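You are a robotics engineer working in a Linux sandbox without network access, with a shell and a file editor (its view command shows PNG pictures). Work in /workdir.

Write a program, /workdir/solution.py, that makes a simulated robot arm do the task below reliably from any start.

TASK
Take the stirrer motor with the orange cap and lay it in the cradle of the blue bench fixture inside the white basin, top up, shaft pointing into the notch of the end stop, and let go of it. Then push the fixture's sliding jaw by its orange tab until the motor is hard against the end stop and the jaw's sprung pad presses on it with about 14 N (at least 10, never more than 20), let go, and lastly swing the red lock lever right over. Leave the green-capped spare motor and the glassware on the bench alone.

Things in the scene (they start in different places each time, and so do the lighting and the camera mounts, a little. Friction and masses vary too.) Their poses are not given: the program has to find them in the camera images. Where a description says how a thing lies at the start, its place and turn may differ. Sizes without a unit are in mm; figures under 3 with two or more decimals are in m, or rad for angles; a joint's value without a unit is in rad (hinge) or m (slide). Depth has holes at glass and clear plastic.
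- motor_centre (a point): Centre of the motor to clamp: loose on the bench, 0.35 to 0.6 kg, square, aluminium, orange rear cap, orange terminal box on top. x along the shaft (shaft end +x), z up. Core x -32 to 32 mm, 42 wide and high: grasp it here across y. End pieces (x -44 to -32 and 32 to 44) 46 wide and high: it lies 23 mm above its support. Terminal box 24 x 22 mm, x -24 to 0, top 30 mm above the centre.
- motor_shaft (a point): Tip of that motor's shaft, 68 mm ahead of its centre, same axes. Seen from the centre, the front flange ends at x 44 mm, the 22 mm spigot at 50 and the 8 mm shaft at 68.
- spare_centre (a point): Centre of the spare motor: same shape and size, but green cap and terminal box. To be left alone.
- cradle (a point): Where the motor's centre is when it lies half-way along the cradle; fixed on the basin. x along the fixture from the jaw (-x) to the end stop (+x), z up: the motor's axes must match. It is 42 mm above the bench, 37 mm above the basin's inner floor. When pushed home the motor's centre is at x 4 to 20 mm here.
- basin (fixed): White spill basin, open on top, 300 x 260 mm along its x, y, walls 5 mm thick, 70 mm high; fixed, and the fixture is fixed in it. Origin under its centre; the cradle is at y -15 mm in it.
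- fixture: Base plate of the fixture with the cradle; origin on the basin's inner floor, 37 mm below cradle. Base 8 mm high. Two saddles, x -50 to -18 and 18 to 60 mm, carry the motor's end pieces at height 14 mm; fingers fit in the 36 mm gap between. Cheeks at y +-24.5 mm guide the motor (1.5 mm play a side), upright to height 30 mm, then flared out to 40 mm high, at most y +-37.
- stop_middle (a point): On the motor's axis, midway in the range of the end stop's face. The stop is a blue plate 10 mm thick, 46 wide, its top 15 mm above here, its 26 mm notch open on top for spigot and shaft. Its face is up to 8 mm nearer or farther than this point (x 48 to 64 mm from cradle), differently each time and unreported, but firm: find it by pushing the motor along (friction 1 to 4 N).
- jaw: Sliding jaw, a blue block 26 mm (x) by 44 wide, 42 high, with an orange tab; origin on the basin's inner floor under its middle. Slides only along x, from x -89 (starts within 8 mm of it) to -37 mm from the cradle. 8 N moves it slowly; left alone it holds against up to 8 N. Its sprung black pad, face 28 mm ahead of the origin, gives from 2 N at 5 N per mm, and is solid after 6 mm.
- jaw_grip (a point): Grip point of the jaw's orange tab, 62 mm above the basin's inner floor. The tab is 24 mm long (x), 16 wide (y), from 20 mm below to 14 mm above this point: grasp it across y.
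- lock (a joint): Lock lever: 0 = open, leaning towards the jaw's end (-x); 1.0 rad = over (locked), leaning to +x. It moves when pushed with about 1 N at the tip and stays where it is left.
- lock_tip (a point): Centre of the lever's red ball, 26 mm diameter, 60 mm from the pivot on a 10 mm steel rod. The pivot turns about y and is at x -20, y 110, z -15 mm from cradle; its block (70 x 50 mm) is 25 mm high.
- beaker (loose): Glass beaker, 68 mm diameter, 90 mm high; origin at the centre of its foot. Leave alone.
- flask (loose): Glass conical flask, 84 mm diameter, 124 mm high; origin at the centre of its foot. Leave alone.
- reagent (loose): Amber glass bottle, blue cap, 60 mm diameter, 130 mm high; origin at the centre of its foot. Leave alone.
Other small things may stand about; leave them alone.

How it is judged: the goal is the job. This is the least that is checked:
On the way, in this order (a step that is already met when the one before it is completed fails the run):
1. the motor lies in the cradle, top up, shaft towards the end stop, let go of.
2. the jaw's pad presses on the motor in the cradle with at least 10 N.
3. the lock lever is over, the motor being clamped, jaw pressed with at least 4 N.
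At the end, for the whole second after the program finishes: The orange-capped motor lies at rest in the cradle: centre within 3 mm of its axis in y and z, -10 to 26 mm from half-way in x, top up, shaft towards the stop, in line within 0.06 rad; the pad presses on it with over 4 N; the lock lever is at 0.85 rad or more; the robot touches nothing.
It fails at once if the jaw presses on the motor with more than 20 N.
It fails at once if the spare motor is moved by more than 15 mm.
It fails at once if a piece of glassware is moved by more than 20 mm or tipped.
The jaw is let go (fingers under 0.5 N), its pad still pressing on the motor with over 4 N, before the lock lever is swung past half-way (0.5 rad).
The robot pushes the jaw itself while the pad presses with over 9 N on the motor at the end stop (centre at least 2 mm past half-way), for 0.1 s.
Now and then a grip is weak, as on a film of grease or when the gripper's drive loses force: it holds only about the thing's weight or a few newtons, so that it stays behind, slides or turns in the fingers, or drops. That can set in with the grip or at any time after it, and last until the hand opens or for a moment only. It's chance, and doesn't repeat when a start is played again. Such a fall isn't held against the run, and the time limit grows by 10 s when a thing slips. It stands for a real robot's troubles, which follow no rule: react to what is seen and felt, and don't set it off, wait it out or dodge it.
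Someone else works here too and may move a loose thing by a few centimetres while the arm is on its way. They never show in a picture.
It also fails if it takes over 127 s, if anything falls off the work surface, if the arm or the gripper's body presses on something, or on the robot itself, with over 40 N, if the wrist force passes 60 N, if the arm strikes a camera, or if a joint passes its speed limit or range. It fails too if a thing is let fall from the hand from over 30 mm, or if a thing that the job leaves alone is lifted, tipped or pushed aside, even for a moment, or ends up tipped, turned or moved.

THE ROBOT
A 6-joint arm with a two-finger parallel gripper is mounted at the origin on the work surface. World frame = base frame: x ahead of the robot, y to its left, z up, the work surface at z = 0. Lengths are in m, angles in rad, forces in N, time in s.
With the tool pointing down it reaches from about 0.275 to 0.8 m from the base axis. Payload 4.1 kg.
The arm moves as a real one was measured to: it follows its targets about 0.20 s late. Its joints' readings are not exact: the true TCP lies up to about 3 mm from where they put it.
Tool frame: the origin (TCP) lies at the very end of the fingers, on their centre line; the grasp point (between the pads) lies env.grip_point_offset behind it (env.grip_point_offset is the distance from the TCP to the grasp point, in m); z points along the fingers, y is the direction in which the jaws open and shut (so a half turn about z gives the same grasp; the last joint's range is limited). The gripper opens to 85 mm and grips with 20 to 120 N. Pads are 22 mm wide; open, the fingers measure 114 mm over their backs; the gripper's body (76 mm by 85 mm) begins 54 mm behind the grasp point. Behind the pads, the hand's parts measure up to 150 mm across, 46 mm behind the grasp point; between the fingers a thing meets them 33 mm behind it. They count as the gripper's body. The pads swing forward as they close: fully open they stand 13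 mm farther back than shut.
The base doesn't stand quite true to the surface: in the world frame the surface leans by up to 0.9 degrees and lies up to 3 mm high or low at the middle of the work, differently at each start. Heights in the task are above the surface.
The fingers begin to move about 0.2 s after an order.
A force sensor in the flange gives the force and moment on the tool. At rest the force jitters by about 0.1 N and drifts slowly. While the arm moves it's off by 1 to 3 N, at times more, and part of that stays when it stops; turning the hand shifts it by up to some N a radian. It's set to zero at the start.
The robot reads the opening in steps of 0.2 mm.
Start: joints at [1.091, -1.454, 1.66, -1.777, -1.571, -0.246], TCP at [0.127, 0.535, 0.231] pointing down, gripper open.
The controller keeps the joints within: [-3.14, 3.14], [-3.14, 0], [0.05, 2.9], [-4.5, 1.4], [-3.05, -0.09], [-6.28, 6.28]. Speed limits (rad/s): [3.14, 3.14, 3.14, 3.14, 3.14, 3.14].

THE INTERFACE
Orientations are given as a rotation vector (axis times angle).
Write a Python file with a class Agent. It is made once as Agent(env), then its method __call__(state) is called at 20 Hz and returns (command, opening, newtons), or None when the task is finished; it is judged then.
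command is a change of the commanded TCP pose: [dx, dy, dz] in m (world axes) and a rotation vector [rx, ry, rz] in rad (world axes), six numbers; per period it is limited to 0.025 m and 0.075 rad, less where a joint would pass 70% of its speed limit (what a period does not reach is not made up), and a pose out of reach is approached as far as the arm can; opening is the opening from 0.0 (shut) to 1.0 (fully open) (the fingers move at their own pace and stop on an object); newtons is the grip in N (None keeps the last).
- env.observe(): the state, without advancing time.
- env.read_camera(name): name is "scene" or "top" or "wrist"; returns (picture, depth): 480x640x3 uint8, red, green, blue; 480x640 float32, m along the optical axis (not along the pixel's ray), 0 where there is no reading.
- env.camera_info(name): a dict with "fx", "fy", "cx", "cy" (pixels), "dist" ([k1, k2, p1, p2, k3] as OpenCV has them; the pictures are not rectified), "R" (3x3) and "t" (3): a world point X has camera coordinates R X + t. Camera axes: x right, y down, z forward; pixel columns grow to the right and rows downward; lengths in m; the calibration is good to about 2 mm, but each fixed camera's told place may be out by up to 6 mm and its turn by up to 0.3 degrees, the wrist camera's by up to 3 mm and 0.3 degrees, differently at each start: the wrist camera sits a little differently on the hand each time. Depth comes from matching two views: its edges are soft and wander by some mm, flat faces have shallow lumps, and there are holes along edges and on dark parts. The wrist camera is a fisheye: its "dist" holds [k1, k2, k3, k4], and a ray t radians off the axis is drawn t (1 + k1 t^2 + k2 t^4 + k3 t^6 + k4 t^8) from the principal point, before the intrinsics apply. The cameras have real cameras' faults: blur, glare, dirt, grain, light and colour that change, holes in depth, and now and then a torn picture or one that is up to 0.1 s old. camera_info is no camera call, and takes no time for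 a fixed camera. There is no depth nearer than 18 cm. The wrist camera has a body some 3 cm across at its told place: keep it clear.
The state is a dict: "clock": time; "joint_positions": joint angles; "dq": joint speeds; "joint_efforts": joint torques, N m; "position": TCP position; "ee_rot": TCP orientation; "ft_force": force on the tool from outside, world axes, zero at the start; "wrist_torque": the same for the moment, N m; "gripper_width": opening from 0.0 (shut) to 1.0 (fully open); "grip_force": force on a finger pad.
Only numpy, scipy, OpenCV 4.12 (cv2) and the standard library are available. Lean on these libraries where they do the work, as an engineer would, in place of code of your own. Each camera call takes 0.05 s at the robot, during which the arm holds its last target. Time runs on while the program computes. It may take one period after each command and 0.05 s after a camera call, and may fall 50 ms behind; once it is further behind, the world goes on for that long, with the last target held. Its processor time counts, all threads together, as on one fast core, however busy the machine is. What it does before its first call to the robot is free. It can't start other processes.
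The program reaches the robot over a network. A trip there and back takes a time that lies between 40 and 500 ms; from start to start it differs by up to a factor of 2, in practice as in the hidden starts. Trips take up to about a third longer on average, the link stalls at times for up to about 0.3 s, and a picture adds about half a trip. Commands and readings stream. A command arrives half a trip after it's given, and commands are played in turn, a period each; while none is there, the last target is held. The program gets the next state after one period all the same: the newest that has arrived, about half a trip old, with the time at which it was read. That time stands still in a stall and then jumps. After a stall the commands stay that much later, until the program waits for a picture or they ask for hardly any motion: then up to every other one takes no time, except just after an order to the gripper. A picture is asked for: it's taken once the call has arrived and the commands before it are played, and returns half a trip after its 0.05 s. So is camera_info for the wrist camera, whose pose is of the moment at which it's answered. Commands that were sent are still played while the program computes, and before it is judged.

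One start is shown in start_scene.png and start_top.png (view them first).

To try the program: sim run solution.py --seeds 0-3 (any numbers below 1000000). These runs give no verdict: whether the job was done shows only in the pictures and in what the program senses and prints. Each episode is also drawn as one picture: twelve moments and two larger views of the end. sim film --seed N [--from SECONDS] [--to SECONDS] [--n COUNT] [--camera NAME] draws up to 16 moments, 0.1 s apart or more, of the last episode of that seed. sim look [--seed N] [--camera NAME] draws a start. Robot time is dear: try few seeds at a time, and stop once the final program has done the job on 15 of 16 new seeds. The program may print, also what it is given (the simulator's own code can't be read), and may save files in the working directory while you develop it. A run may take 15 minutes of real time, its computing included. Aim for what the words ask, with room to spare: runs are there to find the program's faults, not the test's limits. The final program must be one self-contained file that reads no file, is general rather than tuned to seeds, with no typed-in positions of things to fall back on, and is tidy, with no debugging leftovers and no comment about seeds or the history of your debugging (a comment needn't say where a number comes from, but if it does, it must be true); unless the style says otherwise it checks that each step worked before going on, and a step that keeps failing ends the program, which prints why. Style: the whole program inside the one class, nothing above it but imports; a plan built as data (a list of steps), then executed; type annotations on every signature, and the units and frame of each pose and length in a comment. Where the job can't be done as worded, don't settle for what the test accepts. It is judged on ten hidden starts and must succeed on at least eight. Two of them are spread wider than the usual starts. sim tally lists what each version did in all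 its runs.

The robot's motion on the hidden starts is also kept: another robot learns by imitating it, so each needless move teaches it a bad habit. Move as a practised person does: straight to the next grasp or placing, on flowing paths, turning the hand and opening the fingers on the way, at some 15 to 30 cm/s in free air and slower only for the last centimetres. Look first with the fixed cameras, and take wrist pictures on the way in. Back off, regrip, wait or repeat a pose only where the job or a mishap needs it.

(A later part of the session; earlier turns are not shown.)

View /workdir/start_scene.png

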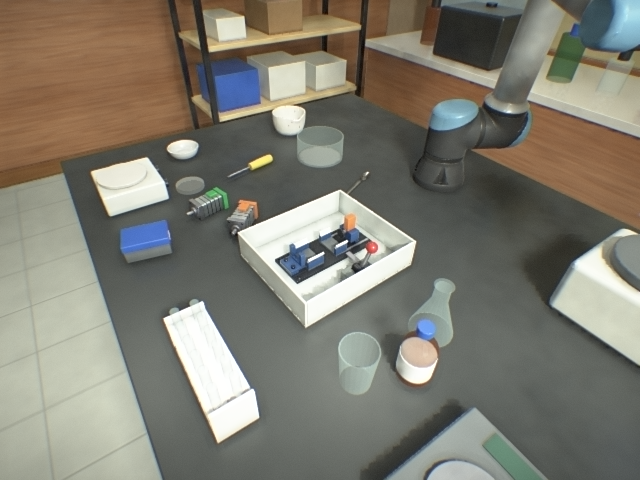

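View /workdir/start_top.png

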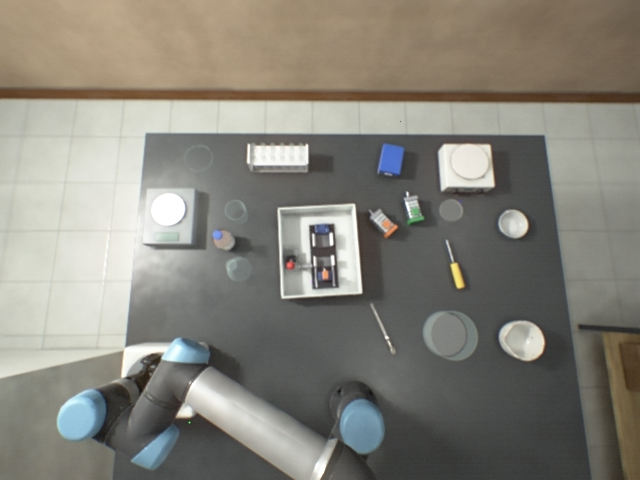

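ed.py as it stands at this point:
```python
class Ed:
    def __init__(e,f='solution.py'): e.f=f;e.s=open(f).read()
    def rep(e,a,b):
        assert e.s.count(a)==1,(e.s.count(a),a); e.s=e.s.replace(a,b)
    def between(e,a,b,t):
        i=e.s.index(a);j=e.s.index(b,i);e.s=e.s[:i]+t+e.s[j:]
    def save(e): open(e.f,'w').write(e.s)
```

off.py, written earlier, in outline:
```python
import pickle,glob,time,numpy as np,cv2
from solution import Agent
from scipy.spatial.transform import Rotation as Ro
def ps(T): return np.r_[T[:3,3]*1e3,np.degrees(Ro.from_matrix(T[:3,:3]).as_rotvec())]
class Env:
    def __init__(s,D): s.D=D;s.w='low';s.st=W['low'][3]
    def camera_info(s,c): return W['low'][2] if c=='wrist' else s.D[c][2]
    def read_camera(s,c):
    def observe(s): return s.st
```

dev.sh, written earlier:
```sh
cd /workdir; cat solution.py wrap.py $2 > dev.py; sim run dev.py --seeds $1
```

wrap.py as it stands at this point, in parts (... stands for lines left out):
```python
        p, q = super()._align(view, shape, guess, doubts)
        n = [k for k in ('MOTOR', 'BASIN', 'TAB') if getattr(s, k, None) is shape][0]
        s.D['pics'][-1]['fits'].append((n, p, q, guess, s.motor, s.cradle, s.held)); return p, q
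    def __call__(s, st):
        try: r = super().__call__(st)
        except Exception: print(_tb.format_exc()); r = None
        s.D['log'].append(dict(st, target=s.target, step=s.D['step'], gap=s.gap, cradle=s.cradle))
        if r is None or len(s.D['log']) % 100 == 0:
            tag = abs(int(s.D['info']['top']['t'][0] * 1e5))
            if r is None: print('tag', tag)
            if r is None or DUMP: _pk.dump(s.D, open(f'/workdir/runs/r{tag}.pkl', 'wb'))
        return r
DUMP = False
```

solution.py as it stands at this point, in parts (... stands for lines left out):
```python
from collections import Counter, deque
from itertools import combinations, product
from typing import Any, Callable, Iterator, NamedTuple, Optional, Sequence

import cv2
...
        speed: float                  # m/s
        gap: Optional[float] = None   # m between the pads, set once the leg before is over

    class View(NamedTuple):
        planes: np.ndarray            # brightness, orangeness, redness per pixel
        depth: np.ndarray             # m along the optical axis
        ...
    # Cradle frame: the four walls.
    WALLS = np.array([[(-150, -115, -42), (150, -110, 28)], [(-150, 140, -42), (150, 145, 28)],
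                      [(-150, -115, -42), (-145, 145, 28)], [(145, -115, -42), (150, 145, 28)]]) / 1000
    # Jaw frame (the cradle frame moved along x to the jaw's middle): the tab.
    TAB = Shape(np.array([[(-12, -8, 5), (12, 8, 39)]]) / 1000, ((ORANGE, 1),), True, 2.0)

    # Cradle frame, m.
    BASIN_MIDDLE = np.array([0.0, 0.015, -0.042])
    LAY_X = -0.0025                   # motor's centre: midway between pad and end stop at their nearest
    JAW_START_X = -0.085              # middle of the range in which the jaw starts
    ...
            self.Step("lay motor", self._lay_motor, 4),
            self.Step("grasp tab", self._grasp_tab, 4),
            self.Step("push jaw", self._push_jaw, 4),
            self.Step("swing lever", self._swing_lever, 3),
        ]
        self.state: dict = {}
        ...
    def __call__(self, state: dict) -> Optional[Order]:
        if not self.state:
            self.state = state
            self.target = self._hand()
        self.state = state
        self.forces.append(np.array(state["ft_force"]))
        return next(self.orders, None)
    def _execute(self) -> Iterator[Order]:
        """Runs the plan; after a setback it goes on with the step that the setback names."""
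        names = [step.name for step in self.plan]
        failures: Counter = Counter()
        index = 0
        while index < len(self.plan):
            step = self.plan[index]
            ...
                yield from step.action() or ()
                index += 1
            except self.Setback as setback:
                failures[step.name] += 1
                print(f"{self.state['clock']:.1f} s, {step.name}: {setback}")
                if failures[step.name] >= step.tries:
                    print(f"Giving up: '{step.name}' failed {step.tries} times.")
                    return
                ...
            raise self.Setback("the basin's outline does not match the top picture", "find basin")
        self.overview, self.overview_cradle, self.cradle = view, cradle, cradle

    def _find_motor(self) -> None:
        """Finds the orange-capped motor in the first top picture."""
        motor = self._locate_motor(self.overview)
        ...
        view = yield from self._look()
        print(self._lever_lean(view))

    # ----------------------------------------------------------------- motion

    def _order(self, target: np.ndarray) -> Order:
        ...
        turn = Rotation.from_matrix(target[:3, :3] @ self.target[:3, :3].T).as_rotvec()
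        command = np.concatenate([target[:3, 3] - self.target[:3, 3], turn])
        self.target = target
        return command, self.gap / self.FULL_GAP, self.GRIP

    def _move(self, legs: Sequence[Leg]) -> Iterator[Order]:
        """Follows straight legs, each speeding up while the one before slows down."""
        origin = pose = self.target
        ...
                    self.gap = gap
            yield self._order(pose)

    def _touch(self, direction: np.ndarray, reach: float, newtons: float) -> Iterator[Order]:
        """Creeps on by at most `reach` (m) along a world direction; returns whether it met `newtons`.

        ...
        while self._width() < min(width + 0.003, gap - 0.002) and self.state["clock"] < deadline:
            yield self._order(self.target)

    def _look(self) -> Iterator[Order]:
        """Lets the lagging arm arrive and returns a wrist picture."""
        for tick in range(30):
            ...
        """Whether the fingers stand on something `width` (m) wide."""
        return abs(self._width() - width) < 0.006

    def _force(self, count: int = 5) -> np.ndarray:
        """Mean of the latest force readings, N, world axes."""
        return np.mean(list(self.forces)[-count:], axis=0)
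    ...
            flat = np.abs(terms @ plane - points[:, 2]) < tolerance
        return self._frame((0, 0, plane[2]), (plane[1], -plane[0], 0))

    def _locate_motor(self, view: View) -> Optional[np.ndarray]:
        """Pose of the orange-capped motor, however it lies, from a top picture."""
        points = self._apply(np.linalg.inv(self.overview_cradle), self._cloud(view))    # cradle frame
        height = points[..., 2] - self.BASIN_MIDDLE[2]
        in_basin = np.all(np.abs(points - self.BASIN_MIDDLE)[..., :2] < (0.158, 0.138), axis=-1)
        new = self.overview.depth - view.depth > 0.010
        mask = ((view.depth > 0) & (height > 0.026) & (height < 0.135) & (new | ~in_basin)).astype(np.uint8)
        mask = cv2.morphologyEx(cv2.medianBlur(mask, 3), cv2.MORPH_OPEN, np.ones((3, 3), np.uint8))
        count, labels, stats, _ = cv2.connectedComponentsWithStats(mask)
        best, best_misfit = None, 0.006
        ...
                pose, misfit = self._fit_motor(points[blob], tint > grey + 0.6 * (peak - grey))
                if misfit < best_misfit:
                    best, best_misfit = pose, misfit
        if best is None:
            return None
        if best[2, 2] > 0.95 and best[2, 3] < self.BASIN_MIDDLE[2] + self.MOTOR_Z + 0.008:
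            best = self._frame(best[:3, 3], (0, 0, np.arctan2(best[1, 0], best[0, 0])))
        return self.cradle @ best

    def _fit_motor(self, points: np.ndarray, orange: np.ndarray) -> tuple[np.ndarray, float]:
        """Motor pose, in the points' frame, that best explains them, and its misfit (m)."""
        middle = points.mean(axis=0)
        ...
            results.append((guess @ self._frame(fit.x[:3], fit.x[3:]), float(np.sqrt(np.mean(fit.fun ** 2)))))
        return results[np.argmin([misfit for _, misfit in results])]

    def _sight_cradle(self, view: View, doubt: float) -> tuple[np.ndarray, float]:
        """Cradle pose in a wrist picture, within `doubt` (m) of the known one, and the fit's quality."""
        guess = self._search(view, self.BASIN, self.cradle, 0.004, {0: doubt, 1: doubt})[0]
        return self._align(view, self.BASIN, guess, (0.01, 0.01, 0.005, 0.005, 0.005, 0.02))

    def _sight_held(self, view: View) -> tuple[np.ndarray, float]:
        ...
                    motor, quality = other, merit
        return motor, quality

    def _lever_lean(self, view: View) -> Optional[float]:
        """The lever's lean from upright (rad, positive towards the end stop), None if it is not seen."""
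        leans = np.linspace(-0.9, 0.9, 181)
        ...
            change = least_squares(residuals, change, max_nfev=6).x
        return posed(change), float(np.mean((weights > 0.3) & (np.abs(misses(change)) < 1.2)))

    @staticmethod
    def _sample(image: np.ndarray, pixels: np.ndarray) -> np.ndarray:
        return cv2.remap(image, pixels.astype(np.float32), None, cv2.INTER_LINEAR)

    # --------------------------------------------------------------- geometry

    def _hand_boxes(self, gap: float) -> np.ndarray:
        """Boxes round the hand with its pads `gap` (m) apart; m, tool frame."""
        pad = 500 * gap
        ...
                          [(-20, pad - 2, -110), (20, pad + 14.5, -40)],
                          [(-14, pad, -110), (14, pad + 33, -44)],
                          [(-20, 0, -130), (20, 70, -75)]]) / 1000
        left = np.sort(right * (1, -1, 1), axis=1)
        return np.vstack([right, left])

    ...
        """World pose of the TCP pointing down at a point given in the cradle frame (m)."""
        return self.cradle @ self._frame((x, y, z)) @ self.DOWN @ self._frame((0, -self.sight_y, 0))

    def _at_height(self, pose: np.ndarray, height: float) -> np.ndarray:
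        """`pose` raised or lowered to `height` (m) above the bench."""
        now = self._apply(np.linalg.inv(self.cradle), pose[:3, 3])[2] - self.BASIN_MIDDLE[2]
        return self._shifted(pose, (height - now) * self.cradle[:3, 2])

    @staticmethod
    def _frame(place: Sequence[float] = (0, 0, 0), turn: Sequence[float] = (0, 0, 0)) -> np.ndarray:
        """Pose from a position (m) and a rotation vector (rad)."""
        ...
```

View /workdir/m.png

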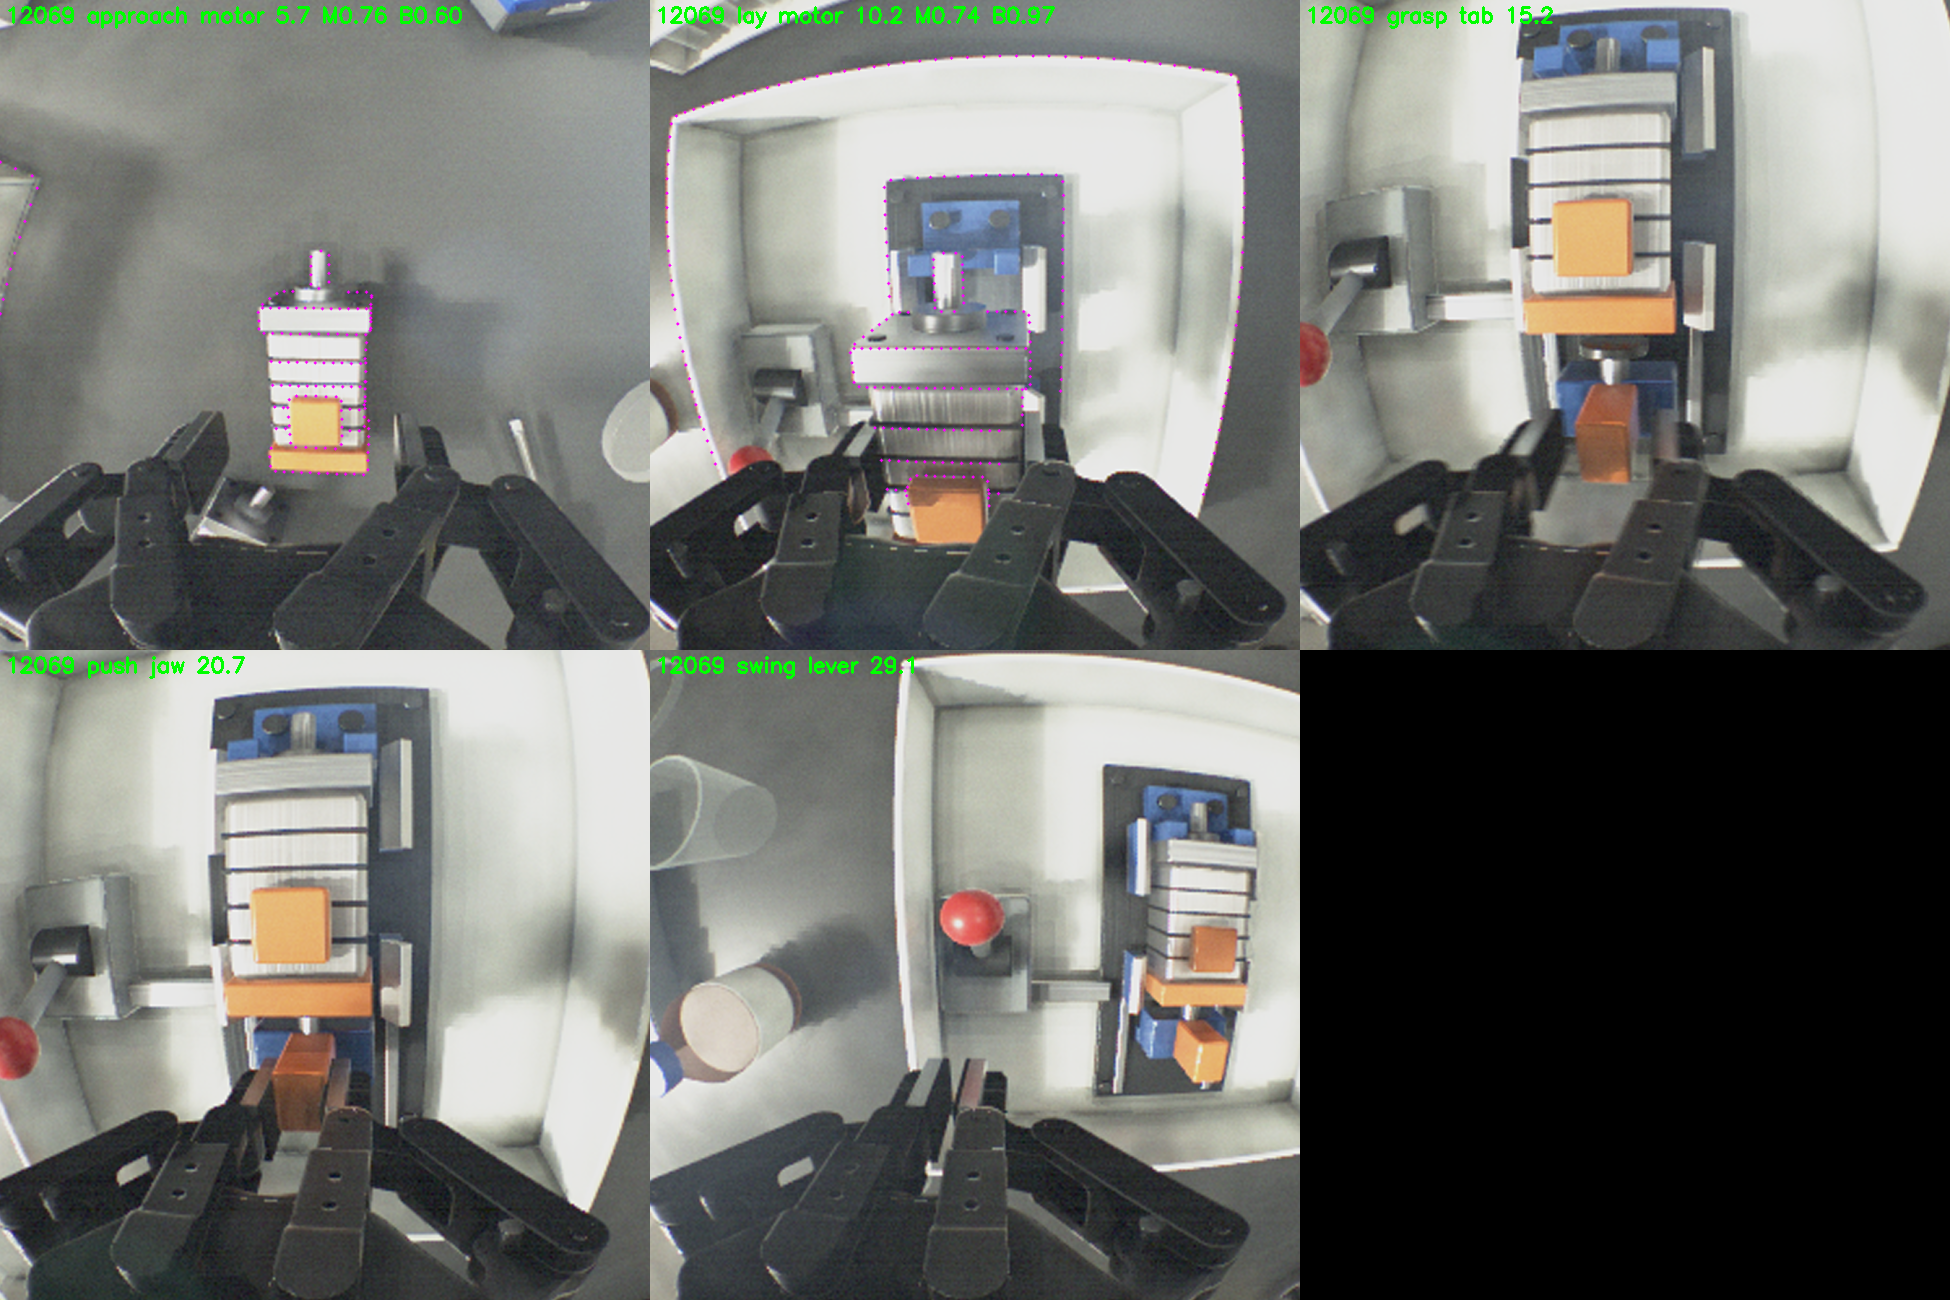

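```bash
cd /workdir; python3 - <<'E'
from ed import Ed
e=Ed()
e.rep("    class View(NamedTuple):","""    class Grasp(NamedTuple):
        x: float                      # m, motor frame: middle of the pads
        tip_z: float                  # m, motor frame: fingertips
        width: float                  # m of motor between the pads
        gap: float                    # m between the pads on the way down

    class View(NamedTuple):""")
e.rep("    # Jaw frame (the","""    # Cradle frame: what stands up in the basin: cheeks, end stop, open jaw, tab, lever's block, lever.
    FIXTURE = np.array([*([(x0, y, -29), (x1, y + 12.5, 3)] for x0, x1 in ((-50, -18), (18, 60)) for y in (-37, 24.5)),
                        [(48, -23, -29), (74, 23, 15)], [(-102, -22, -29), (-68, 22, 5)],
                        [(-101, -8, 5), (-69, 8, 39)], [(-55, 85, -37), (15, 135, -12)],
                        [(-62, 97, -12), (-15, 123, 51)]]) / 1000
    # Jaw frame (the""")
e.between("    # Cradle frame, m.\n","    def __call__",'''    # In order of preference: deep on the core, shallow on it, and, hard by a wall, on the terminal box.
    GRASPS = [Grasp(0.0, -0.012, 0.042, 0.057), Grasp(0.0, -0.004, 0.042, 0.057),
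              Grasp(0.0, 0.002, 0.042, 0.057), Grasp(0.0, 0.006, 0.042, 0.057),
              Grasp(-0.011, 0.0225, 0.022, 0.037), Grasp(-0.011, 0.0225, 0.022, 0.032)]

    # Cradle frame, m.
    BASIN_MIDDLE = np.array([0.0, 0.015, -0.042])
    LAY_X = -0.001                    # motor's centre: clear of pad and end stop at their nearest
    JAW_START_X = -0.085              # middle of the range in which the jaw starts
    JAW_HOME_X = (-0.068, -0.052)     # range in which its pad first squeezes the motor on the stop
    TAB_TIP_Z = 0.013                 # fingertips on the tab, clear of the jaw's block
    PIVOT = np.array([-0.020, 0.110, -0.015])
    LEVER_LENGTH, BALL_RADIUS = 0.060, 0.013
    LEVER_LEAN = 0.5                  # rad from upright at either end of its travel

    # Heights above the bench, m.
    MOTOR_Z = 0.023                   # centre of a motor lying on it
    TRANSIT_Z = 0.170                 # TCP, above the glassware
    CARRY_Z = 0.115                   # motor's centre, its underside 22 mm above the walls

    # Gaps between the pads and sizes, m.
    FULL_GAP, MOTOR_GAP, TAB_GAP, LEVER_GAP = 0.085, 0.057, 0.036, 0.006
    TAB_WIDTH, PAD_HALF_WIDTH = 0.016, 0.011

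    PERIOD = 0.05
    FAST, NEAR, SLOW = 0.28, 0.13, 0.06   # m/s
    ACCELERATION = 0.6                    # m/s^2
    TURN_RATE = 0.9                       # rad/s
    MOTOR_GRIP, TAB_GRIP = 35.0, 60.0     # N; the motor gives in the fingers if it is knocked
    CLAMP = 14.0                          # N on the jaw's pad
    JAW_DRAG = 8.0                        # N that slide the jaw
    PAD_RATE = 5000.0                     # N/m
    TIME_LIMIT = 120.0                    # s

    DOWN = np.diag([1.0, -1.0, -1.0, 1.0])   # tool pose in the frame of a thing held from above

    def __init__(self, env: Any) -> None:
        self.env = env
        self.plan = [
            self.Step("find basin", self._find_basin, 4),
            self.Step("find motor", self._find_motor, 4),
            self.Step("approach motor", self._approach_motor, 6),
            self.Step("grasp motor", self._grasp_motor, 4),
            self.Step("carry motor", self._carry_motor, 4),
            self.Step("lay motor", self._lay_motor, 5),
            self.Step("grasp tab", self._grasp_tab, 4),
            self.Step("push jaw", self._push_jaw, 4),
            self.Step("swing lever", self._swing_lever, 3),
        ]
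        self.failures: Counter = Counter()
        self.state: dict = {}
        self.forces: deque = deque(maxlen=4)    # latest readings, N, world axes
        self.free_force = np.zeros(3)           # N, world axes: the reading just before gripping the tab
        self.target = self.home = np.eye(4)     # commanded TCP pose, and the one at the start
        self.gap = self.FULL_GAP                # commanded gap, m
        self.grip = self.MOTOR_GRIP             # commanded grip, N
        self.lens: dict = {}                    # the wrist camera's calibration
        self.mount = np.eye(4)                  # its pose, tool frame
        self.sight_y = 0.0                      # m, tool frame: where it sees the middle of the jaws
        self.overview: Optional[Agent.View] = None    # top picture with the basin empty
        self.overview_cradle = np.eye(4)        # cradle pose as the top camera has it
        self.clutter = np.empty((0, 3))         # m, cradle frame: surfaces seen round the motor
        self.structure = self._lattice(np.vstack([self.WALLS, self.FIXTURE]))   # m, cradle frame
        self.cradle = np.eye(4)
        self.motor = np.eye(4)
        self.free_spot: Optional[np.ndarray] = None   # motor pose from which it was first taken
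        self.grasp = self.GRASPS[0]
        self.held = np.eye(4)                   # motor pose, tool frame
        self.jaw_x = self.JAW_START_X           # m, cradle frame
        self.orders = self._execute()

''')
e.rep("            self.target = self._hand()\n","            self.target = self.home = self._hand()\n")
e.rep("        failures: Counter = Counter()\n        index","        index")
e.rep("                failures[step.name] += 1","                self.failures[step.name] += 1")
e.rep("if failures[step.name]","if self.failures[step.name]")
e.between("    def _find_motor(","    # ----------------------------------------------------------------- motion",'''    def _find_motor(self) -> Iterator[Order]:
        """Finds the motor in the first top picture or, after a setback, in a new one."""
        view = self.overview
        if self.failures:
            if not np.allclose(self.target, self.home):
                yield from self._move([self.Leg(self._at_height(self.target, self.TRANSIT_Z), self.FAST),
                                       self.Leg(self.home, self.FAST, self.MOTOR_GAP)])
            view = self._picture("top")
        points = self._apply(np.linalg.inv(self.overview_cradle), self._cloud(view))    # cradle frame
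        motor = self._locate_motor(view, points)
        if motor is None:
            raise self.Setback("no orange-capped motor in the top picture", "find motor")
        self.motor = self.cradle @ motor
        self.clutter = self._surroundings(view, points, motor)
        if motor[2, 2] < 0.7:
            raise self.Setback("the motor does not lie top up", "find motor")

    def _approach_motor(self) -> Iterator[Order]:
        """Goes to just above the motor and sees with the wrist camera where it now lies."""
        on_bench = self._on_bench(self.motor)
        hover = self.motor @ self._frame((0, 0, 0.062 if on_bench else 0.085)) @ self.DOWN
        legs = [self.Leg(hover, self.FAST, self.MOTOR_GAP)]
        if np.linalg.norm(hover[:2, 3] - self.target[:2, 3]) > 0.05:
            legs.insert(0, self.Leg(self._at_height(hover, self.TRANSIT_Z), self.FAST, self.MOTOR_GAP))
        yield from self._move(legs)
        view = yield from self._look()
        if on_bench:
            guess = self._search(view, self.MOTOR, self.motor, 0.008, {0: 0.072, 1: 0.072, 5: 0.7})[0]
            guess = self._search(view, self.MOTOR, guess, 0.003, {0: 0.009, 1: 0.009, 5: 0.2})[0]
            motor, quality = self._align(view, self.MOTOR, guess, (0.01, 0.01, 0.005, 0.003, 0.003, 0.1))
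        else:
            guess = self._search(view, self.MOTOR, self.motor, 0.003, {0: 0.012, 1: 0.012, 3: 0.14, 5: 0.14})[0]
            motor, quality = self._align(view, self.MOTOR, guess, (0.01, 0.01, 0.005, 0.15, 0.1, 0.1))
        if quality < 0.45:
            again = self.failures["approach motor"] % 2 == 0
            raise self.Setback("the motor is not seen under the hand", "approach motor" if again else "find motor")
        self.motor = motor
        if self.free_spot is None:
            self.free_spot = motor
        cradle, quality = self._sight_cradle(view)
        if quality > 0.4:
            self.cradle = cradle

    def _grasp_motor(self) -> Iterator[Order]:
        """Goes down round the motor as deep as there is room, and closes the fingers on it."""
        poses = [self.motor @ self._frame((grasp.x, 0, grasp.tip_z)) @ self.DOWN for grasp in self.GRASPS]
        rooms = [min(self._room(pose, grasp.gap), 0.004) for pose, grasp in zip(poses, self.GRASPS)]
        if max(rooms) <= 0:
            raise self.Setback("no room for the fingers beside the motor", "approach motor")
        self.grasp, pose = self.GRASPS[np.argmax(rooms)], poses[np.argmax(rooms)]
        above = pose @ self._frame((0, 0, self.grasp.tip_z - 0.055))
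        inward, zero = pose[:3, 2], self._force()
        self.gap = self.grasp.gap
        on_box = self.grasp.tip_z > self.MOTOR.boxes[1, 0, 2]
        goal = self._shifted(pose, -0.004 * inward) if on_box else pose
        yield from self._move([self.Leg(above, self.NEAR), self.Leg(goal, self.NEAR)])
        if on_box:      # the box is low: feel for the top of the core and stay just above it
            yield from self._touch(inward, 0.010, zero)
            yield from self._move([self.Leg(self._shifted(self.target, -0.0015 * inward), self.SLOW)])
        yield from self._close(self.MOTOR_GRIP)
        if not self._grips(self.grasp.width):
            yield from self._release(self.grasp.gap)
            raise self.Setback("the fingers have no firm hold of the motor", "approach motor")
        # Closing squares the motor up and centres it between the pads.
        place = (np.linalg.inv(self.target) @ self.motor)[:3, 3]
        self.held = self._frame(place * (1, 0, 1)) @ self.DOWN

    def _carry_motor(self) -> Iterator[Order]:
        """Lifts the motor over the wall to above the cradle."""
        to_hand = np.linalg.inv(self.held)
        lifted = self._at_height(self.target @ self.held, self.CARRY_Z)
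        over = self._at_height(self.cradle @ self._frame((self.LAY_X, 0, 0)), self.CARRY_Z)
        yield from self._keep_hold(self._move([self.Leg(lifted @ to_hand, self.FAST),
                                               self.Leg(over @ to_hand, self.FAST)]))

    def _lay_motor(self) -> Iterator[Order]:
        """Sees motor and cradle in one picture, lowers the one into the other and lets go."""
        view = yield from self._keep_hold(self._look())
        motor, motor_quality = self._sight_held(view)
        held = np.linalg.inv(view.hand) @ motor
        self.motor = motor
        cradle, cradle_quality = self._sight_cradle(view)
        if motor_quality < 0.45 or cradle_quality < 0.6 or abs(held[1, 3]) > 0.006:
            raise self.Setback("motor and cradle are not both seen clearly", "lay motor")
        self.cradle, self.held, self.sight_y = cradle, held, held[1, 3]
        seats = [self.cradle @ self._frame((self.LAY_X + x, 0, 0)) for x in (0.0, -0.002, 0.002, -0.005)]
        rooms = [min(self._room(seat @ np.linalg.inv(held), self.grasp.gap), 0.004) for seat in seats]
        if max(rooms) < 0.002:
            yield from self._keep_hold(self._move([self.Leg(
                self._at_height(self.free_spot, self.CARRY_Z) @ np.linalg.inv(held), self.FAST)]))
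            yield from self._set_down(self.free_spot)
            raise self.Setback("the motor has shifted in the fingers and needs a new grasp", "approach motor")
        yield from self._set_down(seats[np.argmax(rooms)])

    def _grasp_tab(self) -> Iterator[Order]:
        """Draws the open fingers back to the tab and, while they close, checks how the motor lies."""
        grasp = self._in_cradle(self.jaw_x, 0.0, self.TAB_TIP_Z)
        legs = [self.Leg(grasp, self.NEAR)]
        if self._height(self.target) < self._height(grasp) - 0.002:
            legs.insert(0, self.Leg(self._at_height(self.target, self._height(grasp) + 0.003), self.NEAR))
        yield from self._move(legs)
        self.gap, self.grip = 0.0, self.TAB_GRIP
        view = yield from self._look()
        self.free_force = self._force()
        motor, quality = self._sight_laid(view)
        local = np.linalg.inv(self.cradle) @ motor
        if quality < 0.45 or np.abs(local[1:3, 3]).max() > 0.004 or min(local[0, 0], local[2, 2]) < np.cos(0.08):
            yield from self._release(self.MOTOR_GAP)
            again = self.failures["grasp tab"] % 2 == 0
            raise self.Setback("the motor is not seen lying in the cradle", "grasp tab" if again else "find motor")
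        self.motor, self.jaw_x = motor, self._sight_jaw(view)
        yield from self._close(self.TAB_GRIP)
        if not self._grips(self.TAB_WIDTH):
            yield from self._release(self.TAB_GAP)
            raise self.Setback("the fingers have no firm hold of the tab", "grasp tab")

    def _push_jaw(self) -> Iterator[Order]:
        """Pushes the jaw until its pad presses with CLAMP, and lets go.

        The pad's force is the push less the jaw's own drag. Readings are late, so wherever the end
        stop may be, the command leads the measured hand only by what the pad's spring has left to give.
        """
        origin, axes = self.target, self.cradle[:3, :3]
        free_run, farthest = np.array(self.JAW_HOME_X) + (-0.002, 0.008) - self.jaw_x     # m of travel
        offset = np.zeros(3)        # m from origin, cradle axes
        sliding, peak, settled = [], 0.0, 0
        while settled < 5:
            force = axes.T @ (self._force(2) - self.free_force)
            moved = axes[:, 0] @ (self._hand()[:3, 3] - origin[:3, 3])
            push, peak = -force[0], max(peak, -force[0])
            if 0.0015 < moved < 0.006:
                sliding.append(push)
            pad = push - np.clip(np.median(sliding or [self.JAW_DRAG]), self.JAW_DRAG - 1, self.JAW_DRAG + 1)
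            slips = push < peak - 5 or (moved > 0.003 and push < 0.55 * self.JAW_DRAG)
            if slips or moved > farthest or not self._holds(self.TAB_WIDTH):
                yield from self._release(self.TAB_GAP)
                self.jaw_x = self._sight_jaw((yield from self._look()))
                raise self.Setback("the fingers slip on the tab", "grasp tab")
            if pad > self.CLAMP - 1:
                settled += 1
            else:
                safe = moved + 0.0005 + (self.CLAMP - 1 - max(pad, 2.0)) / self.PAD_RATE
                offset[0] += np.clip(max(safe - offset[0], 0.2 * (free_run - offset[0])), 0.00002, 0.0008)
            offset[1:] = np.clip(offset[1:] + 2.5e-6 * force[1:], -0.003, 0.003)    # give way sideways
            yield self._order(self._shifted(origin, axes @ offset))
        yield from self._release(self.TAB_GAP)
        if moved < free_run - 0.001:
            self.jaw_x += moved
            raise self.Setback("the jaw is held up short of the end stop", "grasp tab")
        print(f"The jaw's pad pressed with about {pad:.1f} N.")

    def _swing_lever(self) -> Iterator[Order]:
        """Pushes the ball over with the side of the fingers until the lever meets its stop."""
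        start, end = self._ball(-self.LEVER_LEAN), self._ball(self.LEVER_LEAN)
        reach = self.BALL_RADIUS + self.PAD_HALF_WIDTH      # m from the TCP to the ball's centre
        tip_z = start[2] - 0.007
        behind = self._in_cradle(start[0] - reach - 0.014, start[1], tip_z)
        over = self._in_cradle(end[0] - reach - 0.001, end[1], tip_z)
        clear = self._at_height(self.target, max(0.095, self._height(self.target)))
        yield from self._move([self.Leg(clear, self.NEAR), self.Leg(behind, self.FAST, self.LEVER_GAP),
                               self.Leg(over, self.SLOW)])
        yield from self._touch(self.cradle[:3, 0], 0.007, self.free_force, lead=0.0025)
        yield from self._move([self.Leg(self._shifted(self.target, self.cradle[:3, :3] @ (-0.03, 0, 0.05)),
                                        self.NEAR)])
        lean = self._lever_lean((yield from self._look()))
        if lean is None or lean < self.LEVER_LEAN - 0.08:
            raise self.Setback("the lever is not seen right over", "swing lever")

    # --------------------------------------------------------------- handling

    def _keep_hold(self, orders: Generator) -> Generator:
        """Passes `orders` on for as long as the motor is between the fingers."""
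        while self._holds(self.grasp.width):
            try:
                yield next(orders)
            except StopIteration as finish:
                return finish.value
        stayed = self._on_bench(self.motor) and np.linalg.norm(self._hand()[:2, 3] - self.motor[:2, 3]) < 0.05
        yield from self._release(self.MOTOR_GAP)
        raise self.Setback("the motor slipped out of the fingers", "approach motor" if stayed else "find motor")

    def _set_down(self, seat: np.ndarray) -> Iterator[Order]:
        """Lowers the held motor to the pose `seat` (world), feels it touch down and lets go."""
        goal, up, zero = seat @ np.linalg.inv(self.held), self.cradle[:3, 2], self._force()
        legs = [self.Leg(self._shifted(goal, 0.042 * up), self.NEAR),
                self.Leg(self._shifted(goal, 0.0015 * up), self.SLOW)]
        for order in self._keep_hold(self._move(legs)):
            if (self._force(2) - zero) @ up > 12:
                raise self.Setback("the motor met something on the way down", "carry motor")
            yield order
        touched = yield from self._keep_hold(self._touch(-up, 0.008, zero))
        if not touched or (self._hand()[:3, 3] - goal[:3, 3]) @ up > 0.007:
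            raise self.Setback("the motor did not come to rest where it should", "carry motor")
        self.motor = seat
        yield from self._release(self.grasp.gap)

''')
e.rep("Callable, Iterator","Callable, Generator, Iterator")
e.rep("self.FULL_GAP, self.GRIP","self.FULL_GAP, self.grip")
e.between("    def _touch(","    def _look(",'''    def _touch(self, direction: np.ndarray, reach: float, zero: np.ndarray, lead: float = 0.0014) -> Generator:
        """Creeps on by at most `reach` (m) along a world direction; returns whether it met something.

        `zero` is the force reading in free air (N, world axes). The command leads the measured
        hand by only `lead` (m), so that late readings cannot build up force.
        """
        origin, travel = self.target, 0.0
        for _ in range(160):
            reached = (self._hand()[:3, 3] - origin[:3, 3]) @ direction
            resistance = (zero - self._force(2)) @ direction
            if resistance > (4.0 if reached > -0.004 else 12.0):
                yield self._order(self._shifted(origin, reached * direction))
                return True
            if reached > reach - 0.0005:
                break
            travel = max(travel, min(travel + 0.0005, reached + lead, reach))
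            yield self._order(self._shifted(origin, travel * direction))
        return False

    def _close(self, newtons: float) -> Iterator[Order]:
        """Closes the fingers and waits until they grip something or are shut."""
        self.gap, self.grip = 0.0, newtons
        for _ in range(40):
            if self.state["grip_force"] > 0.6 * newtons or self._width() < 0.004:
                break
            yield self._order(self.target)

    def _release(self, gap: float) -> Iterator[Order]:
        """Opens the fingers to `gap` (m), ahead of the next move by the time they need to let go."""
        self.gap = gap
        for _ in range(5):
            yield self._order(self.target)

''')
e.rep("def _look(self) -> Iterator[Order]","def _look(self) -> Generator")
e.rep("def _move(self, legs: Sequence[Leg]) -> Iterator[Order]","def _move(self, legs: Sequence[Leg]) -> Generator")
e.rep("    def _force(self, count: int = 5)",'''    def _grips(self, width: float) -> bool:
        """Whether they also press on it about as hard as they were told to."""
        return self._holds(width) and self.state["grip_force"] > 0.5 * self.grip

    def _force(self, count: int = 4)''')
e.rep('''view: View) -> Optional[np.ndarray]:
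        """Pose of the orange-capped motor, however it lies, from a top picture."""
        points = self._apply(np.linalg.inv(self.overview_cradle), self._cloud(view))    # cradle frame
''','''view: View, points: np.ndarray) -> Optional[np.ndarray]:
        """Pose of the orange-capped motor, however it lies, from a top picture's points; cradle frame."""
''')
e.rep("        in_basin = np.all(np.abs(points - self.BASIN_MIDDLE)[..., :2] < (0.158, 0.138), axis=-1)\n","")
e.rep("        mask = ((view.depth > 0) & (height > 0.026) & (height < 0.135) & (new | ~in_basin)).astype(np.uint8)\n",
"        mask = (view.depth > 0) & (height > 0.026) & (height < 0.135) & (new | ~self._in_basin(points))\n")
e.rep("cv2.medianBlur(mask, 3)","cv2.medianBlur(mask.astype(np.uint8), 3)")
e.between("        if best is None:\n","    def _fit_motor",'''        if best is not None and best[2, 2] > 0.95 and best[2, 3] < self.BASIN_MIDDLE[2] + self.MOTOR_Z + 0.009:
            floor = 0.005 if self._in_basin(best[:3, 3]) else 0.0       # it lies flat: level it
            best = self._frame((*best[:2, 3], self.BASIN_MIDDLE[2] + floor + self.MOTOR_Z),
                               (0, 0, np.arctan2(best[1, 0], best[0, 0])))
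        return best

    def _surroundings(self, view: View, points: np.ndarray, motor: np.ndarray) -> np.ndarray:
        """The bench and what stands on it, less the motor and the basin's parts; m, cradle frame."""
        bench = self.BASIN_MIDDLE[2]
        glass = cv2.morphologyEx((view.depth == 0).astype(np.uint8), cv2.MORPH_OPEN, np.ones((9, 9), np.uint8)) > 0
        eye = self._apply(np.linalg.inv(self.overview_cradle), view.pose[:3, 3])
        rays = self._apply(np.linalg.inv(self.overview_cradle),
                           self._cloud(view._replace(depth=np.ones_like(view.depth)))[glass]) - eye
        dishes = eye + rays * (bench + 0.018 - eye[2]) / rays[:, 2:]    # glass has no depth: take it for a dish
        points = np.vstack([points[view.depth > 0], dishes])
        points = points[(np.abs(points[:, :2]).max(axis=1) < 0.7) & (np.abs(points[:, 2] - bench - 0.07) < 0.09)]
        mine = np.linalg.norm(points - motor[:3, 3], axis=1) < 0.1
        mine[mine] = self._distance(self._apply(np.linalg.inv(motor), points[mine]), self.MOTOR.boxes[:6]) < 0.012
        inside = self._in_basin(points)
        points[mine | inside | (points[:, 2] < bench + 0.008), 2] = bench
        points[inside, 2] += 0.005
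        return points

''')
e.between("    def _sight_cradle","        return self._align(view, self.BASIN, guess, (0.01, 0.01, 0.005",'''    def _sight_cradle(self, view: View) -> tuple[np.ndarray, float]:
        """Cradle pose in a wrist picture, and the fit's quality."""
        guess = self._search(view, self.BASIN, self.cradle, 0.004, {0: 0.016, 1: 0.016})[0]
''')
e.rep("    def _lever_lean(",'''    def _sight_laid(self, view: View) -> tuple[np.ndarray, float]:
        """Pose of the motor where it should be lying in the cradle, and the fit's quality."""
        guess = self._search(view, self.MOTOR, self.cradle @ self._frame((0.006, 0, 0)), 0.002,
                             {0: 0.016, 1: 0.004, 2: 0.004})[0]
        return self._align(view, self.MOTOR, guess, (0.005, 0.003, 0.004, 0.02, 0.04, 0.03))

    def _sight_jaw(self, view: View) -> float:
        """The jaw's place along the cradle (m); that of the hand if the tab is not seen."""
        hand_x = self._apply(np.linalg.inv(self.cradle), view.hand[:3, 3])[0]
        guess = self._search(view, self.TAB, self.cradle @ self._frame((hand_x, 0, 0)), 0.002, {0: 0.02})[0]
        jaw, quality = self._align(view, self.TAB, guess, (0.005, 0.002, 0.0005, 0.001, 0.001, 0.001))
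        return float((np.linalg.inv(self.cradle) @ jaw)[0, 3] if quality > 0.4 else hand_x)

    def _lever_lean(''')
e.between("    def _hand_boxes","        left = np.sort",'''    def _room(self, hand: np.ndarray, gap: float) -> float:
        """Clearance (m) of the hand at a world pose, its pads `gap` (m) apart, from all but the motor."""
        points = self._apply(np.linalg.inv(hand) @ self.cradle, np.vstack([self.structure, self.clutter]))
        points = points[np.all(np.abs(points - (0, 0, -0.075)) < (0.05, 0.085, 0.085), axis=1)]
        body = np.array([[(-0.038, -0.043, -0.16), (0.038, 0.043, -0.072)]])
        return float(self._distance(points, np.vstack([self._hand_boxes(gap), body])).min(initial=0.01))

    def _hand_boxes(self, gap: float) -> np.ndarray:
        """Boxes round pads, links, knuckles and palm, with the pads `gap` (m) apart; m, tool frame."""
        pad = 500 * gap     # mm from the middle
        right = np.array([[(-11, pad, -46), (11, pad + 14.5, 0)],
                          [(-20, pad - 2, -110), (20, pad + 14.5, -41)],
                          [(-14, pad, -110), (14, pad + 33, -46)],
                          [(-20, 0, -130), (20, 70, -75)]]) / 1000
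''')
e.between("    def _at_height","    @staticmethod\n    def _frame",'''    def _height(self, pose: np.ndarray) -> float:
        """Height (m) of a world pose above the bench."""
        return self._apply(np.linalg.inv(self.cradle), pose[:3, 3])[2] - self.BASIN_MIDDLE[2]

    def _at_height(self, pose: np.ndarray, height: float) -> np.ndarray:
        """`pose` raised or lowered to `height` (m) above the bench."""
        return self._shifted(pose, (height - self._height(pose)) * self.cradle[:3, 2])

    def _in_basin(self, points: np.ndarray) -> np.ndarray:
        """Which points (m, cradle frame) are over the basin or the blurred edge of its walls."""
        return np.all(np.abs(points - self.BASIN_MIDDLE)[..., :2] < (0.158, 0.138), axis=-1)

    def _on_bench(self, motor: np.ndarray) -> bool:
        """Whether a motor at this world pose lies on the bench, outside the basin."""
        local = np.linalg.inv(self.cradle) @ motor
        return not self._in_basin(local[:3, 3]) and np.abs(local[2, :3]).max() > 0.99 and self._height(motor) < 0.035

    @staticmethod
    def _lattice(boxes: np.ndarray) -> np.ndarray:
        """Points that fill the boxes, at most 5 mm apart; m, the boxes' frame."""
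        grids = [np.meshgrid(*(np.linspace(low, high, int(np.ceil((high - low) / 0.005)) + 1) for low, high in box.T))
                 for box in boxes]
        return np.vstack([np.stack(grid, axis=-1).reshape(-1, 3) for grid in grids])

''')
e.save()
e=Ed('wrap.py');e.rep("% 100 == 0","% 12 == 0");e.rep("DUMP = False","DUMP = True");e.rep("if r is None: print('tag', tag)","if len(s.D['log']) == 12: print('tag', tag)")
e.rep("gap=s.gap,","gap=s.gap, held=s.held, grasp=tuple(s.grasp), motor=s.motor, jaw=s.jaw_x, free=s.free_force,");e.save()
E
cat > sm.py <<'E'
import pickle,sys,numpy as np
from off import *
np.set_printoptions(precision=1,suppress=True,linewidth=200,floatmode='fixed')
for tag in sys.argv[1].split(','):
    D=pickle.load(open(f'runs/r{tag}.pkl','rb'));L=D['log'];C=L[-1]['cradle'];I=np.linalg.inv(C)
    a=Agent(None);a.state=L[0];a.lens=D['info']['wrist'];a.mount=np.linalg.inv(a._hand())@a._camera_pose(a.lens);a.cradle=C
    print('==',tag,'grasp',L[-1]['grasp'],'held',L[-1]['held'][:3,3]*1e3,'end',L[-1]['clock'])
    for p in D['pics']:
        print(f"  {p['st']['clock']:.1f} {p['step'][:9]:9}",' | '.join(f"{n[0]} {q:.2f} {ps(I@T)}" for n,T,q,*_ in p['fits']))
    lay=[s for s in L if s['step']=='lay motor']
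    if len(lay)>12:
        F=np.array([I[:3,:3]@s['ft_force'] for s in lay]);F-=F[:12].mean(0);k=np.argmax(F[:,2]>4);s=lay[k]
        a.state=s;print('  touch at',(I@a._hand()@s['held'])[:3,3]*1e3,'peak',F[np.argmax(np.linalg.norm(F,axis=1))])
    pu=[s for s in L if s['step']=='push jaw']
    if len(pu)>12:
        F=np.array([I[:3,:3]@(s['ft_force']-s['free']) for s in pu]);X=np.array([I[0,:3]@s['position'] for s in pu]);X=(X-X[0])*1e3
        print('  push',f"{pu[-1]['clock']-pu[0]['clock']:.1f}s travel {X.max():.1f} slide {np.median(-F[(X>1.5)&(X<6),0]):.1f} late {np.median(-F[(X>X.max()-5)&(X<X.max()-3),0]):.1f} first",F[0],'max',F[np.argmin(F[:,0])])
    p=D['pics'][-1]
    if p['step']=='swing lever':
        a.state=p['st'];v=a._view(p['im'],None,a.lens,a._hand()@a.mount);a.motor=L[-1]['motor'];m,q=a._sight_laid(v);a.motor=m
        j,q2=a._align(v,a.TAB,a._search(v,a.TAB,m@a._frame((-.071,0,0)),.002,{0:.006})[0],(.005,.002,.0005,.001,.001,.001))
        print(f'  final lean {a._lever_lean(v):.2f} motor',ps(I@m),f'{q:.2f} squeeze {((I@j)[0,3]+.072-(I@m)[0,3])*1e3:.1f} mm {q2:.2f}')
E
bash dev.sh 1-3
```

```text
seed 1: ran (35.86 s, 0.83 s of it while the program computed)
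  peaks (forces smoothed over 0.04 s; joint_speed as a share of its limit): {'wrist_N': 22.34, 'joint_speed': 0.39}
  printed:
    tag 15478
    The jaw's pad pressed with about 13.2 N.
    Done after 34.4 s.
seed 2: ran (38.43 s, 0.62 s of it while the program computed)
  peaks (forces smoothed over 0.04 s; joint_speed as a share of its limit): {'wrist_N': 22.85, 'joint_speed': 0.25}; upsets: ['motor was moved 19 mm at 5.3 s']
  printed:
    tag 10935
    The jaw's pad pressed with about 13.7 N.
    Done after 37.0 s.
seed 3: ran (47.56 s, 1.04 s of it while the program computed)
  peaks (forces smoothed over 0.04 s; joint_speed as a share of its limit): {'wrist_N': 32.27, 'joint_speed': 0.23}; upsets: ['motor was moved 25 mm at 4.4 s']
  printed:
    tag 13141
    21.1 s, grasp tab: the motor is not seen lying in the cradle
    22.6 s, grasp tab: the motor is not seen lying in the cradle
    44.2 s, grasp tab: the motor is not seen lying in the cradle
    45.8 s, grasp tab: the motor is not seen lying in the cradle
    Giving up: 'grasp tab' failed 4 times.
seed 1 drawn, picture: /workdir/pics/film_12_1.png
seed 2 drawn, picture: /workdir/pics/film_12_2.png
seed 3 drawn, picture: /workdir/pics/film_12_3.png
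3 run
```

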